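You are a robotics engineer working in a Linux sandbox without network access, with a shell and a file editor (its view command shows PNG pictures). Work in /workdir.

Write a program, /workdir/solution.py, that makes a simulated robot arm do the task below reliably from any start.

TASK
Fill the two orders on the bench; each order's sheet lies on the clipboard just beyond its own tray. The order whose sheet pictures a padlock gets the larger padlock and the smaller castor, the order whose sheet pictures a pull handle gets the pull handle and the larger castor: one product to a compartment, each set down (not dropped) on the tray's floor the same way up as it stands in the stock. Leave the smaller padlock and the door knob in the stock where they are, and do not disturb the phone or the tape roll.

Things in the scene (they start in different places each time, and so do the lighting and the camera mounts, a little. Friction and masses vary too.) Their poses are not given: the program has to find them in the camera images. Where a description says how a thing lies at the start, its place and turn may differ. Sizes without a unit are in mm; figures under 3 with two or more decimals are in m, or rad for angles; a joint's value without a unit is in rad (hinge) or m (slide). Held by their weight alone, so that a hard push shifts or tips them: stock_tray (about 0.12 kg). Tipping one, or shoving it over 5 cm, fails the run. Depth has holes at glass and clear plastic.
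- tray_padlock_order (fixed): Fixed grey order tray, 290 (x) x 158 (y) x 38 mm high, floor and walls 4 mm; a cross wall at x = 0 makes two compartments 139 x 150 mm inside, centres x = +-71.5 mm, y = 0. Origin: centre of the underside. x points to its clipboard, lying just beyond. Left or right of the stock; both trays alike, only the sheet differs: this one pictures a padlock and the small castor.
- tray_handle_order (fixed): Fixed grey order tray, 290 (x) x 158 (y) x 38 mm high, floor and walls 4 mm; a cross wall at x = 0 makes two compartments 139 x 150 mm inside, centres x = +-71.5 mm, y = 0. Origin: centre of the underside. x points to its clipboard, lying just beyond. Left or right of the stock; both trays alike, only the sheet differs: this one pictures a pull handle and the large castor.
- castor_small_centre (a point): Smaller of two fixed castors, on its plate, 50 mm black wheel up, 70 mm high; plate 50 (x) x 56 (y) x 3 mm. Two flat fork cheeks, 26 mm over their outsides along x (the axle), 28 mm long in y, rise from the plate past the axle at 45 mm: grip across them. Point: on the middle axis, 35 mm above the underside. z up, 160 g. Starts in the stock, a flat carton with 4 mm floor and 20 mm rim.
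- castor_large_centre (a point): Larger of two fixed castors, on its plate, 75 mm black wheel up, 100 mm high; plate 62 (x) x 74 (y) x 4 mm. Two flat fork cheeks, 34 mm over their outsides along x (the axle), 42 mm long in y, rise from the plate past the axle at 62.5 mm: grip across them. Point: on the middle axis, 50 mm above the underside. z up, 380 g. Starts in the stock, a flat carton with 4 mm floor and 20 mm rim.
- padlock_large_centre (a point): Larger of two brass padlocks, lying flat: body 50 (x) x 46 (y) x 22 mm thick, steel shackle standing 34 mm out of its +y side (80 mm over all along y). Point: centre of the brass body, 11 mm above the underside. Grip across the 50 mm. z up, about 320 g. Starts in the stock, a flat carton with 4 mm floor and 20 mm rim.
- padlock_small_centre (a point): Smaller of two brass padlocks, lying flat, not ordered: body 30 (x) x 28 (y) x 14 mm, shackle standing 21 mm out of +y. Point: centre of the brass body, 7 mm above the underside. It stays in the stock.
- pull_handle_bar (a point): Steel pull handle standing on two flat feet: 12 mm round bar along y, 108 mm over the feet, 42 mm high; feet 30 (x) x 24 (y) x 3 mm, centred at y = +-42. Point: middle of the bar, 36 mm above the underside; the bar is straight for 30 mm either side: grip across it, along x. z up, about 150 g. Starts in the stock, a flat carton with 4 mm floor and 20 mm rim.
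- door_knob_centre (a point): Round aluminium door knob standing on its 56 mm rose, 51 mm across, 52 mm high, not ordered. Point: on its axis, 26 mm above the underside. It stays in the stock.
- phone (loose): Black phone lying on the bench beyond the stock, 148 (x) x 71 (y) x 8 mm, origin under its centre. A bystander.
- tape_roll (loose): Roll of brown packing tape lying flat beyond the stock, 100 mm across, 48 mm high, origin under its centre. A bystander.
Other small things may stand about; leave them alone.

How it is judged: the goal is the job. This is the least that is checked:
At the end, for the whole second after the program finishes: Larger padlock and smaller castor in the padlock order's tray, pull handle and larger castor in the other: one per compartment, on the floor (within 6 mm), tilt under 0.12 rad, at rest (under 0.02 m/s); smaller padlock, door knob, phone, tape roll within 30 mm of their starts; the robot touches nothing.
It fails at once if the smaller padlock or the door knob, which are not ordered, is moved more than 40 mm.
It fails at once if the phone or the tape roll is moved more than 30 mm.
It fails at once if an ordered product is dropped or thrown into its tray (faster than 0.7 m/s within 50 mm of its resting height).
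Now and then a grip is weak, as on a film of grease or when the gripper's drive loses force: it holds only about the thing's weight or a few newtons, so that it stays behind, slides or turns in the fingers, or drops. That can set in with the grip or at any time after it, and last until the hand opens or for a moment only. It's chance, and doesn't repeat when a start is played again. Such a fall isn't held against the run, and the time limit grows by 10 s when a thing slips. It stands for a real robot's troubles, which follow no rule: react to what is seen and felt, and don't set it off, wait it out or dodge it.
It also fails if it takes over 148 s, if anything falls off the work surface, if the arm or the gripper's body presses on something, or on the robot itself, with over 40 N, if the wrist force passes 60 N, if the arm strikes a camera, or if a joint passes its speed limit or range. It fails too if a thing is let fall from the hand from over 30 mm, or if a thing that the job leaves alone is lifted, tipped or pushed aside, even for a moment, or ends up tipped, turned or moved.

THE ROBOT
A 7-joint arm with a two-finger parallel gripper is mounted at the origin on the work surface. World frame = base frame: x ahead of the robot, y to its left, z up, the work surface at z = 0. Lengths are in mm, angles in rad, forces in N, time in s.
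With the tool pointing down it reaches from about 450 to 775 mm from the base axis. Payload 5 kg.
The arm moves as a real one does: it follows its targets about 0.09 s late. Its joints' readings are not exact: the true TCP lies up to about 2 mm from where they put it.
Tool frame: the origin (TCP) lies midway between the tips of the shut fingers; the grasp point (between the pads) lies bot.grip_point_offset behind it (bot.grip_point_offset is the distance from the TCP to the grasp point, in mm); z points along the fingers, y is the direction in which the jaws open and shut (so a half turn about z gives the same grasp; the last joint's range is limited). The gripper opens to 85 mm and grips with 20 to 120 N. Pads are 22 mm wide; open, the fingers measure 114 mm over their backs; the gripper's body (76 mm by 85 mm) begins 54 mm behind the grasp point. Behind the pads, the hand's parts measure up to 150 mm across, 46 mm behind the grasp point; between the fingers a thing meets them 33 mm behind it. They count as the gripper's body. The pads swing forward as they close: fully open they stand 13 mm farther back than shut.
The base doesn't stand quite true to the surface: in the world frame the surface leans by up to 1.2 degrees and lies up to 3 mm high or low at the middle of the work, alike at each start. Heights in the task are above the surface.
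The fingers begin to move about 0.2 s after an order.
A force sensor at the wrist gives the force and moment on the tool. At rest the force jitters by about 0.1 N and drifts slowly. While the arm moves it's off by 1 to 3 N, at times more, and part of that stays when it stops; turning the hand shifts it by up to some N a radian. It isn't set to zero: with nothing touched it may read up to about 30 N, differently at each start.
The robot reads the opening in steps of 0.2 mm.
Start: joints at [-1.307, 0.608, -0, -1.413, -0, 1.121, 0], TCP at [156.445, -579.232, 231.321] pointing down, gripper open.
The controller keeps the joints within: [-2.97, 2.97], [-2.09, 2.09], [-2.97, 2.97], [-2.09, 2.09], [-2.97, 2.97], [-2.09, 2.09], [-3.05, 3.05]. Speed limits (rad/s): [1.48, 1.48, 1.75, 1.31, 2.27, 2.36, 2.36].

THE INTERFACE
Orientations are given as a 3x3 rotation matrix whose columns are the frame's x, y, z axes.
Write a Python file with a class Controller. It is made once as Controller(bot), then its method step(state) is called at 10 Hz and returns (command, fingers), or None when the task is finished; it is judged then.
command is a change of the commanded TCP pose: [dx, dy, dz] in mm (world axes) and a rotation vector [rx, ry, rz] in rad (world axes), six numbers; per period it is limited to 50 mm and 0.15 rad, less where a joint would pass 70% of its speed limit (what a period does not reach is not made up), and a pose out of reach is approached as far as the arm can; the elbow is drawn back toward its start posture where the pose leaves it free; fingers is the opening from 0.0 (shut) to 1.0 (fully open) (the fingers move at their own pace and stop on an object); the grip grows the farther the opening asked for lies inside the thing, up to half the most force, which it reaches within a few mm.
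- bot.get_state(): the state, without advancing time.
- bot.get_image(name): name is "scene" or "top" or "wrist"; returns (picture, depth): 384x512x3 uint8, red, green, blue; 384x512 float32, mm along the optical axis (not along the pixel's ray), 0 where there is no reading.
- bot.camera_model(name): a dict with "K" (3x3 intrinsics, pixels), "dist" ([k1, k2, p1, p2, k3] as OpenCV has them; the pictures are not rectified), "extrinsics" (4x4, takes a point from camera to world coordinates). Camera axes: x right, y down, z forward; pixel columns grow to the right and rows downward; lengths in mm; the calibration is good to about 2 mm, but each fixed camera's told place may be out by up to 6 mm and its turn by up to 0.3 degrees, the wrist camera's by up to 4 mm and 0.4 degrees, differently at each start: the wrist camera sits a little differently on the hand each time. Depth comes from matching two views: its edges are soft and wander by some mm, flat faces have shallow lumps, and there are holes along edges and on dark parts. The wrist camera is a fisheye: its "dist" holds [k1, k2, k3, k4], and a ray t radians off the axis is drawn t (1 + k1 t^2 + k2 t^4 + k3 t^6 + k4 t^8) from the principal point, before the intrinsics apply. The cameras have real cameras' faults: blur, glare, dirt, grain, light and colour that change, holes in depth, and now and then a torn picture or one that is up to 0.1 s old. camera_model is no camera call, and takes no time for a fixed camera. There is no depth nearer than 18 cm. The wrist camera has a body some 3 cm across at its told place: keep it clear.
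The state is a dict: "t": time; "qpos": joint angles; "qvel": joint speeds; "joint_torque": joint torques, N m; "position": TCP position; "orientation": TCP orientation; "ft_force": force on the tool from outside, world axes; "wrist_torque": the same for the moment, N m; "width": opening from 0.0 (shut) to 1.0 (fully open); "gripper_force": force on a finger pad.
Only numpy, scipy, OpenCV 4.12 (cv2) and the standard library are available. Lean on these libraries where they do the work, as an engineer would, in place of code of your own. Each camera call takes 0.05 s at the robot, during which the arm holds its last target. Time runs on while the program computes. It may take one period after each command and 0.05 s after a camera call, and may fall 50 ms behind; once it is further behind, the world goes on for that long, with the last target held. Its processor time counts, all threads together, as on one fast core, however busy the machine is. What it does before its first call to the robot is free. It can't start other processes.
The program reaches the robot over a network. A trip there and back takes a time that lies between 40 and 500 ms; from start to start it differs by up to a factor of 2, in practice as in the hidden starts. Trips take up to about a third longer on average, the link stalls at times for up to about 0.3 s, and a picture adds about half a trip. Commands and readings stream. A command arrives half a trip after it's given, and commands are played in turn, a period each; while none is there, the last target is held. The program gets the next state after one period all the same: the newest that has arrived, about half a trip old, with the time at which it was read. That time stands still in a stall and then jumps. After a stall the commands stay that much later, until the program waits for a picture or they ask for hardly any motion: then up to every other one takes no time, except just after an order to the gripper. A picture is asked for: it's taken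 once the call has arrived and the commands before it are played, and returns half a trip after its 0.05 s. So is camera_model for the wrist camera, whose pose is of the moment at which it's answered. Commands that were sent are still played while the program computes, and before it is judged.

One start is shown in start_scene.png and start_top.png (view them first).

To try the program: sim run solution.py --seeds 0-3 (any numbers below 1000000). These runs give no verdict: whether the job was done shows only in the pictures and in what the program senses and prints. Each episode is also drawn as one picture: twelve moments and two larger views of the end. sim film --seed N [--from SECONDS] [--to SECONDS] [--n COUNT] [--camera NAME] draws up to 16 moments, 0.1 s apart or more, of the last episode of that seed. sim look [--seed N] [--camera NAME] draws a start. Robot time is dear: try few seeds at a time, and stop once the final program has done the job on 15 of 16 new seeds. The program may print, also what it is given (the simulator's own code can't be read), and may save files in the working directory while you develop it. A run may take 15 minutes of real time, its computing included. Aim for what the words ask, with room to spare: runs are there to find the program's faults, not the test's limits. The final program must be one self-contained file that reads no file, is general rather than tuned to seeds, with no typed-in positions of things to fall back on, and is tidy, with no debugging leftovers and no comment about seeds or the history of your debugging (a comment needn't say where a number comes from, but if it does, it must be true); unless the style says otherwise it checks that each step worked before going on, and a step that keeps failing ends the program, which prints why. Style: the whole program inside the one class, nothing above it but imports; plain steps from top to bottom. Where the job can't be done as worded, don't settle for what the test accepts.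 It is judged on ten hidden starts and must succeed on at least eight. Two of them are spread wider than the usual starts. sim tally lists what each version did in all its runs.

View /workdir/start_scene.png

View /workdir/start_top.png

```bash
cd /workdir; ls -la; sim --help; sim run --help; sim look --help; sim film --help; nproc; python3 -c "import matplotlib; print(1)"
```

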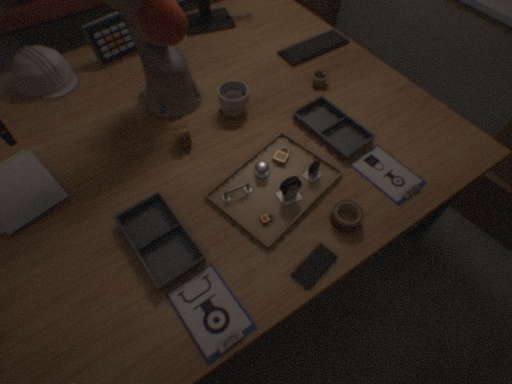

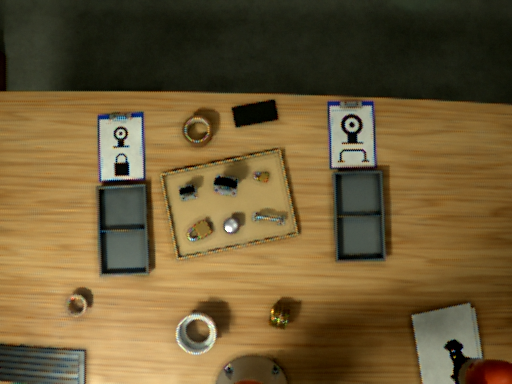

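```text
total 576
drwxr-xr-x  3 agent agent   4096 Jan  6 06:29 .
drwxr-xr-x 23 root  root    4096 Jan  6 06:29 ..
drwxr-xr-x  2 agent agent   4096 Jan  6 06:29 pics
-rw-r--r--  1 agent agent 304295 Jan  1  1970 start_scene.png
-rw-r--r--  1 agent agent 269671 Jan  1  1970 start_top.png
usage: sim [-h] {run,look,film,tally} ...

positional arguments:
  {run,look,film,tally}

options:
  -h, --help            show this help message and exit
usage: sim run [-h] [--seeds SEEDS] [--film] program

positional arguments:
  program

options:
  -h, --help     show this help message and exit
  --seeds SEEDS
  --film
usage: sim look [-h] [--seed SEED] [--camera CAMERA]

options:
  -h, --help       show this help message and exit
  --seed SEED
  --camera CAMERA
usage: sim film [-h] [--seed SEED] [--from START] [--to STOP] [--n N]
                [--camera CAMERA]

options:
  -h, --help       show this help message and exit
  --seed SEED
  --from START
  --to STOP
  --n N
  --camera CAMERA
4
Traceback (most recent call last):
  File "<string>", line 1, in <module>
    import matplotlib; print(1)
    ^^^^^^^^^^^^^^^^^
ModuleNotFoundError: No module named 'matplotlib'
```

```bash
cd /workdir; for s in 1 2 3 4 5 6; do sim look --seed $s --camera top; done; sim look --seed 1 --camera wrist; ls pics; python3 -c "import cv2,scipy,numpy; print(cv2.__version__,scipy.__version__,numpy.__version__)"
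```

```text
picture: /workdir/pics/look_1.png
picture: /workdir/pics/look_2.png
picture: /workdir/pics/look_3.png
picture: /workdir/pics/look_4.png
picture: /workdir/pics/look_5.png
picture: /workdir/pics/look_6.png
picture: /workdir/pics/look_7.png
look_1.png
look_2.png
look_3.png
look_4.png
look_5.png
look_6.png
look_7.png
4.12.0 1.16.1 2.3.5
```

```bash
cd /workdir; python3 -c "
import cv2,numpy as np
I=[cv2.imread(f'pics/look_{i}.png') for i in range(1,8)]
print([i.shape for i in I])
cv2.imwrite('m.png',np.vstack([np.hstack(I[:3]),np.hstack(I[3:6])]))"
```

View /workdir/m.png

View /workdir/pics/look_7.png

```text
[(384, 512, 3), (384, 512, 3), (384, 512, 3), (384, 512, 3), (384, 512, 3), (384, 512, 3), (384, 512, 3)]
```

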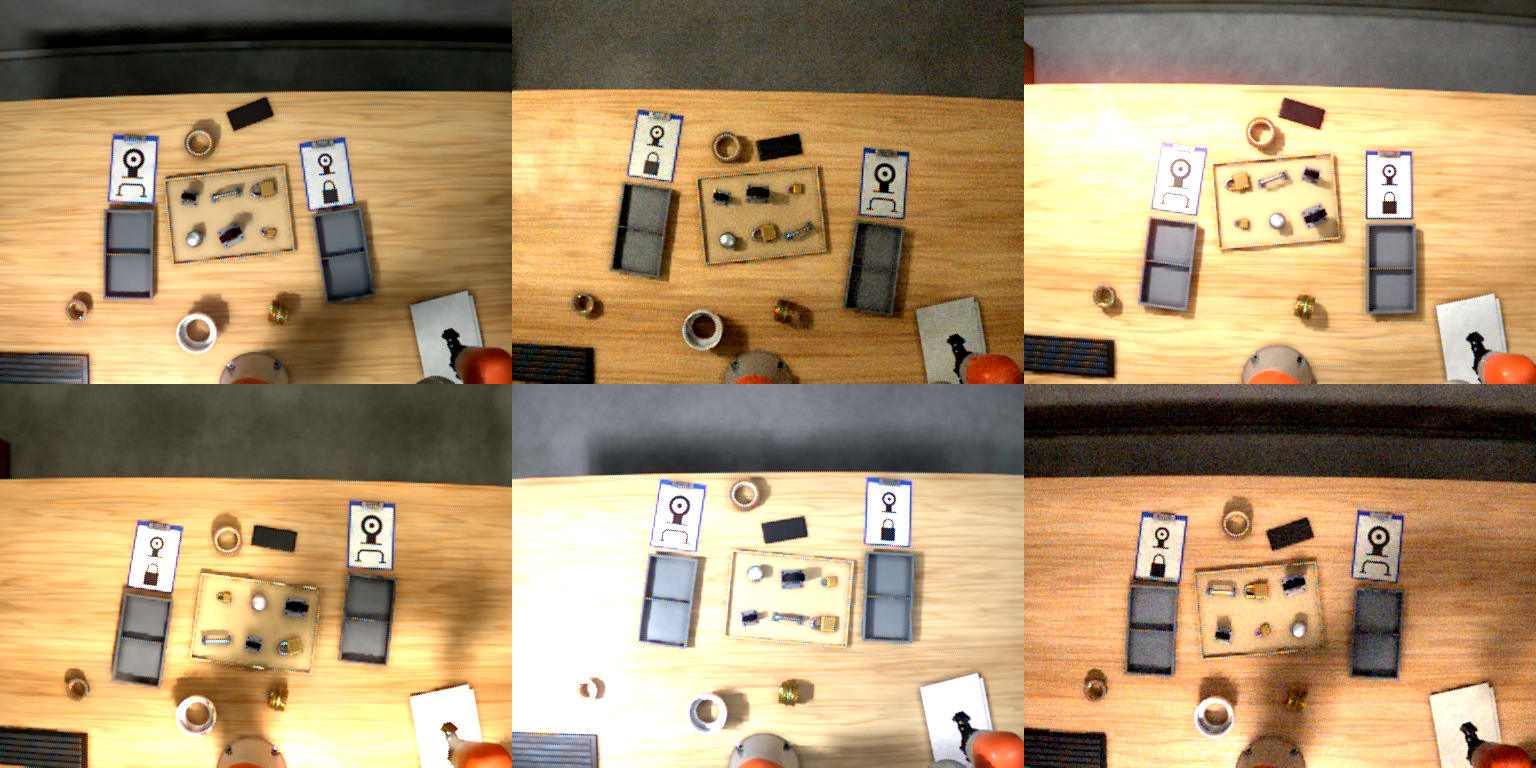

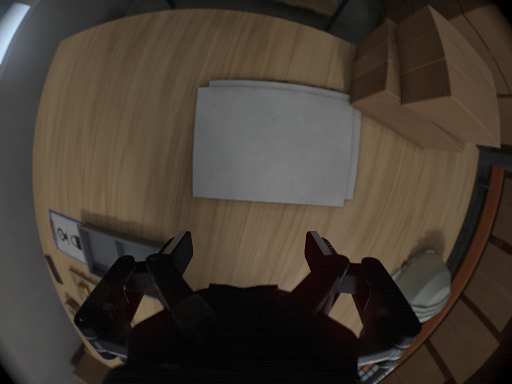

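```bash
cd /workdir; mkdir -p d; cat > probe.py <<'E'
import numpy as np, pickle, time, os
from scipy.spatial.transform import Rotation as Rot
class Controller:
    def __init__(s,bot):
        s.bot=bot; s.g=s.run(); s.D=[]
    def step(s,st):
        s.st=st
        return next(s.g,None)
    def snap(s,n,tag):
        t=s.bot.get_state()['t']
        im,d=s.bot.get_image(n); m=s.bot.camera_model(n); st=s.bot.get_state()
        s.D.append(dict(n=n,tag=tag,im=im,d=d,m=m,st=st)); print(n,tag,t,st['t'],st['position'].round(1),st['qpos'].round(2),st['ft_force'].round(1))
    def move(s,p,R,v=30):
        p=np.array(p,float); dp=p-s.p; dr=Rot.from_matrix(R@s.R.T).as_rotvec()
        n=int(max(np.linalg.norm(dp)/v,np.linalg.norm(dr)/.08)*1.5)+2
        u=np.linspace(0,1,n+1); u=np.diff(3*u*u-2*u**3)
        for k in u: yield np.r_[dp*k,dr*k],1.0
        s.p=p;s.R=R
        for i in range(8): yield np.zeros(6),1.0
    def run(s):
        print(s.st, s.bot.grip_point_offset, [a for a in dir(s.bot)])
        for n in ['top','scene','wrist']: print(s.bot.camera_model(n))
        s.p=s.st['position'].copy(); s.R=s.st['orientation'].copy()
        for i in range(4): s.snap('top','a')
        s.snap('scene','a');s.snap('wrist','a')
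        R0=s.R
        rz=lambda a:Rot.from_rotvec([0,0,a]).as_matrix()
        yield from s.move([450,-380,230],rz(.6)@R0)
        s.snap('wrist','b')
        yield from s.move([560,0,230],rz(1.307)@R0)
        s.snap('wrist','c');s.snap('wrist','c')
        yield from s.move([560,0,150],rz(1.307)@R0)
        s.snap('wrist','d');s.snap('wrist','d');s.snap('top','d');s.snap('scene','d')
        yield from s.move([560,0,150],rz(1.307+1.57)@R0)
        s.snap('wrist','e')
        yield from s.move([560,0,150],rz(1.307-1.57)@R0)
        s.snap('wrist','f')
        pickle.dump(s.D,open('d/p%d.pk'%len(os.listdir('d')),'wb'))
E
sim run probe.py --seeds 1-2; ls d
```

```text
seed 1: ran (22.69 s)
  peaks (forces smoothed over 0.04 s; joint_speed as a share of its limit): {'wrist_N': 1.9, 'joint_speed': 0.3}
  printed:
    {'t': 0.0, 'qpos': array([-1.30699512e+00,  6.07812965e-01,  5.13726193e-06, -1.41321877e+00,
            7.89760060e-06,  1.12061332e+00, -1.17662169e-05]), 'qvel': array([-0.00048817,  0.00010502,  0.00080579,  0.00038272,  0.00031722,
            0.00062863,  0.00040198]), 'joint_torque': array([ 6.38072724e-01, -5.79507677e+01, -2.00787715e-01,  2.40062003e+01,
           -6.15637767e-01, -1.53638405e-02,  4.33855585e-03]), 'position': array([ 156.44911619, -579.21614078,  231.30655677]), 'orientation': array([[ 2.60764247e-01, -9.65402511e-01, -3.96582891e-06],
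           [-9.65402509e-01, -2.60764246e-01,  5.32034383e-05],
           [-5.23968793e-05, -1.00449333e-05, -9.99999999e-01]]), 'ft_force': array([ 1.18863133, -7.49183416, -3.40946179]), 'wrist_torque': array([ 0.02075857, -0.01206245,  0.02421416]), 'gripper_force': 0.0, 'width': 1.0001053864168619} 18.700000000000003 ['PlanningError', '__class__', '__delattr__', '__dict__', '__dir__', '__doc__', '__eq__', '__format__', '__ge__', '__getattribute__', '__getstate__', '__gt__', '__hash__', '__init__', '__init_subclass__', '__le__', '__lt__', '__module__', '__ne__', '__new__', '__reduce__', '__reduce_ex__', '__repr__', '__setattr__', '__sizeof__', '__str__', '__subclasshook__', '__weakref__', 'camera_model', 'get_image', 'get_state', 'grip_point_offset']
    {'K': array([[541.28,   0.  , 250.3 ],
           [  0.  , 541.28, 196.78],
           [  0.  ,   0.  ,   1.  ]]), 'dist': array([-0.1741,  0.    ,  0.    ,  0.    ,  0.    ]), 'extrinsics': array([[-2.02119995e-02, -9.98078870e-01,  5.85665850e-02,
             5.27012949e+02],
           [-9.99781086e-01,  2.04938984e-02,  4.21660590e-03,
             3.74858528e+00],
           [-5.40876289e-03, -5.84685379e-02, -9.98274599e-01,
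             1.81603745e+03],
           [ 0.00000000e+00,  0.00000000e+00,  0.00000000e+00,
             1.00000000e+00]])}
    {'K': array([[343.84,   0.  , 256.3 ],
           [  0.  , 343.68, 191.82],
           [  0.  ,   0.  ,   1.  ]]), 'dist': array([-0.028 ,  0.0185,  0.    ,  0.    ,  0.    ]), 'extrinsics': array([[ 6.09023831e-01,  6.41364449e-01, -4.66627921e-01,
             1.16098114e+03],
           [ 7.93151175e-01, -4.91664759e-01,  3.59411990e-01,
            -3.96201441e+02],
           [ 1.08956910e-03, -5.88996951e-01, -8.08134521e-01,
             9.86118054e+02],
           [ 0.00000000e+00,  0.00000000e+00,  0.00000000e+00,
             1.00000000e+00]])}
    {'K': array([[197.3504,   0.    , 255.1832],
           [  0.    , 197.344 , 199.404 ],
           [  0.    ,   0.    ,   1.    ]]), 'dist': array([-2.257e-02,  2.700e-03, -1.720e-03, -2.000e-05]), 'extrinsics': array([[-9.65496644e-01, -2.51123916e-01, -6.89420703e-02,
             1.71679858e+02],
           [-2.60415455e-01,  9.31195785e-01,  2.55065092e-01,
            -6.43118140e+02],
           [ 1.45620453e-04,  2.64218071e-01, -9.64462954e-01,
             3.73342884e+02],
           [ 0.00000000e+00,  0.00000000e+00,  0.00000000e+00,
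             1.00000000e+00]])}
    top a 0.05 0.2333 [ 156.5 -579.3  231.3] [-1.31  0.61 -0.   -1.41  0.    1.12 -0.  ] [ 1.2 -7.6 -3.4]
    top a 0.2333 0.4083 [ 156.5 -579.2  231.3] [-1.31  0.61 -0.   -1.41 -0.    1.12 -0.  ] [ 1.2 -7.5 -3.3]
    top a 0.4083 0.5833 [ 156.4 -579.2  231.3] [-1.31  0.61 -0.   -1.41  0.    1.12 -0.  ] [ 1.2 -7.5 -3.5]
    top a 0.5833 0.7667 [ 156.5 -579.2  231.3] [-1.31  0.61  0.   -1.41  0.    1.12  0.  ] [ 1.3 -7.4 -3.3]
    scene a 0.7667 0.9667 [ 156.4 -579.2  231.3] [-1.31  0.61 -0.   -1.41 -0.    1.12  0.  ] [ 1.1 -7.4 -3.4]
    wrist a 0.9667 1.25 [ 156.4 -579.3  231.3] [-1.31  0.61  0.   -1.41 -0.    1.12  0.  ] [ 1.2 -7.7 -3.3]
    wrist b 3.95 4.25 [ 450. -380.  230.] [-0.77  0.59  0.11 -1.45 -0.07  1.1   0.05] [ 2.1 -5.9 -3.5]
    wrist c 7.15 7.425 [560.  -0. 230.] [-0.12  0.53  0.17 -1.55 -0.1   1.07  0.07] [ 2.2 -3.9 -3.5]
    wrist c 7.425 7.7083 [560.  -0. 230.] [-0.12  0.53  0.17 -1.55 -0.1   1.07  0.07] [ 2.4 -3.7 -3.4]
    wrist d 9.1083 9.3833 [560.  -0. 150.] [-0.07  0.63  0.09 -1.61 -0.07  0.9   0.05] [ 2.  -3.8 -3.2]
    wrist d 9.3833 9.6583 [560.  -0. 150.] [-0.07  0.63  0.09 -1.61 -0.07  0.9   0.05] [ 1.9 -3.9 -3.1]
    top d 9.6583 9.8333 [560.   0. 150.] [-0.07  0.63  0.09 -1.61 -0.07  0.9   0.05] [ 2.3 -3.7 -3.2]
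    scene d 9.8333 10.0167 [560.  -0. 150.] [-0.07  0.63  0.09 -1.61 -0.07  0.9   0.05] [ 2.2 -3.6 -3.3]
    wrist e 13.9167 14.2167 [5.6e+02 1.0e-01 1.5e+02] [-0.14  0.64  0.19 -1.61 -0.14  0.9  -1.46] [-1.7 -2.1 -3.5]
    wrist f 21.0167 21.35 [ 5.6e+02 -1.0e-01  1.5e+02] [ 0.14  0.64 -0.2  -1.61  0.15  0.9   1.46] [ 0.4 -7.8 -3.5]
seed 2: ran (23.68 s)
  peaks (forces smoothed over 0.04 s; joint_speed as a share of its limit): {'wrist_N': 1.9, 'joint_speed': 0.3}
  printed:
    {'t': 0.0, 'qpos': array([-1.30695720e+00,  6.07813929e-01,  2.32561712e-05, -1.41319335e+00,
           -2.27525529e-05,  1.12063592e+00,  7.00854747e-06]), 'qvel': array([ 0.00039072,  0.00034241,  0.00051995, -0.00056577,  0.00024377,
            0.00032504,  0.00021806]), 'joint_torque': array([ 6.37333142e-01, -5.79552211e+01, -2.08039241e-01,  2.40003718e+01,
           -6.18630539e-01, -1.68980138e-02, -8.33557621e-04]), 'position': array([ 156.47434452, -579.21465242,  231.31513113]), 'orientation': array([[ 2.60809963e-01, -9.65390161e-01, -2.01386802e-05],
           [-9.65390160e-01, -2.60809964e-01,  4.69190228e-05],
           [-5.05475314e-05,  7.20473506e-06, -9.99999999e-01]]), 'ft_force': array([ -0.30481849,  -2.88261218, -11.34077758]), 'wrist_torque': array([ 0.05262527, -0.17107775,  0.04131018]), 'gripper_force': 0.0, 'width': 1.0001053864168619} 18.700000000000003 ['PlanningError', '__class__', '__delattr__', '__dict__', '__dir__', '__doc__', '__eq__', '__format__', '__ge__', '__getattribute__', '__getstate__', '__gt__', '__hash__', '__init__', '__init_subclass__', '__le__', '__lt__', '__module__', '__ne__', '__new__', '__reduce__', '__reduce_ex__', '__repr__', '__setattr__', '__sizeof__', '__str__', '__subclasshook__', '__weakref__', 'camera_model', 'get_image', 'get_state', 'grip_point_offset']
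    {'K': array([[541.28,   0.  , 250.3 ],
           [  0.  , 541.28, 196.78],
           [  0.  ,   0.  ,   1.  ]]), 'dist': array([-0.1741,  0.    ,  0.    ,  0.    ,  0.    ]), 'extrinsics': array([[ 1.48172247e-02, -9.98257160e-01,  5.71234849e-02,
             5.38505139e+02],
           [-9.99777794e-01, -1.56480461e-02, -1.41245210e-02,
             2.06933813e+01],
           [ 1.49937751e-02, -5.69015055e-02, -9.98267201e-01,
             1.82124386e+03],
           [ 0.00000000e+00,  0.00000000e+00,  0.00000000e+00,
             1.00000000e+00]])}
    {'K': array([[343.84,   0.  , 256.3 ],
           [  0.  , 343.68, 191.82],
           [  0.  ,   0.  ,   1.  ]]), 'dist': array([-0.028 ,  0.0185,  0.    ,  0.    ,  0.    ]), 'extrinsics': array([[ 5.78870385e-01,  6.67891895e-01, -4.67792148e-01,
             1.17778353e+03],
           [ 8.15244500e-01, -4.85925179e-01,  3.15044641e-01,
            -3.68678877e+02],
           [-1.68962210e-02, -5.63734989e-01, -8.25782889e-01,
             1.01011799e+03],
           [ 0.00000000e+00,  0.00000000e+00,  0.00000000e+00,
             1.00000000e+00]])}
    {'K': array([[197.3504,   0.    , 255.1832],
           [  0.    , 197.344 , 199.404 ],
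           [  0.    ,   0.    ,   1.    ]]), 'dist': array([-2.257e-02,  2.700e-03, -1.720e-03, -2.000e-05]), 'extrinsics': array([[-9.65496605e-01, -2.51124020e-01, -6.89422426e-02,
             1.71675974e+02],
           [-2.60415600e-01,  9.31195676e-01,  2.55065339e-01,
            -6.43112702e+02],
           [ 1.45684936e-04,  2.64218354e-01, -9.64462876e-01,
             3.73349819e+02],
           [ 0.00000000e+00,  0.00000000e+00,  0.00000000e+00,
             1.00000000e+00]])}
    top a 0.0583 0.275 [ 156.5 -579.2  231.3] [-1.31  0.61  0.   -1.41 -0.    1.12  0.  ] [ -0.5  -2.8 -11.2]
    top a 0.275 0.5167 [ 156.4 -579.2  231.3] [-1.31  0.61 -0.   -1.41 -0.    1.12 -0.  ] [ -0.4  -3.  -11.4]
    top a 0.5167 0.7333 [ 156.4 -579.2  231.3] [-1.31  0.61 -0.   -1.41  0.    1.12  0.  ] [ -0.4  -2.9 -11.3]
    top a 0.7333 0.9583 [ 156.4 -579.2  231.3] [-1.31  0.61 -0.   -1.41  0.    1.12  0.  ] [ -0.2  -3.  -11.2]
    scene a 0.9583 1.1583 [ 156.4 -579.2  231.3] [-1.31  0.61 -0.   -1.41  0.    1.12 -0.  ] [ -0.3  -2.9 -11.3]
    wrist a 1.1583 1.5167 [ 156.5 -579.2  231.3] [-1.31  0.61  0.   -1.41 -0.    1.12  0.  ] [ -0.2  -2.8 -11.3]
    wrist b 4.2167 4.5917 [ 450. -380.  230.] [-0.77  0.59  0.11 -1.45 -0.07  1.1   0.05] [ -0.3  -2.4 -11.2]
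    wrist c 7.4917 7.85 [560.   0. 230.] [-0.12  0.53  0.17 -1.55 -0.1   1.07  0.07] [ -0.6  -1.6 -11.3]
    wrist c 7.85 8.1917 [560.   0. 230.] [-0.12  0.53  0.17 -1.55 -0.1   1.07  0.07] [ -0.4  -1.6 -11.6]
    wrist d 9.5833 10.0167 [560.  -0. 150.] [-0.07  0.63  0.09 -1.62 -0.07  0.9   0.05] [ -0.6  -1.7 -11.4]
    wrist d 10.0167 10.3667 [560.  -0. 150.] [-0.07  0.63  0.09 -1.61 -0.07  0.9   0.05] [ -0.6  -1.6 -11.2]
    top d 10.3667 10.5917 [559.9  -0.  150. ] [-0.07  0.63  0.09 -1.62 -0.07  0.9   0.05] [ -0.6  -1.7 -11.1]
    scene d 10.5917 10.8083 [560.  -0. 150.] [-0.07  0.63  0.09 -1.61 -0.07  0.9   0.05] [ -0.6  -1.4 -11.2]
    wrist e 14.7083 15.0667 [560.   0. 150.] [-0.14  0.64  0.19 -1.61 -0.14  0.9  -1.46] [ -2.2  -1.6 -11.1]
    wrist f 21.8667 22.325 [560.  -0. 150.] [ 0.14  0.64 -0.2  -1.61  0.15  0.9   1.46] [ -0.5  -3.2 -11.1]
seed 1 drawn, picture: /workdir/pics/film_2_1.png
seed 2 drawn, picture: /workdir/pics/film_2_2.png
2 run
p0.pk
p1.pk
```

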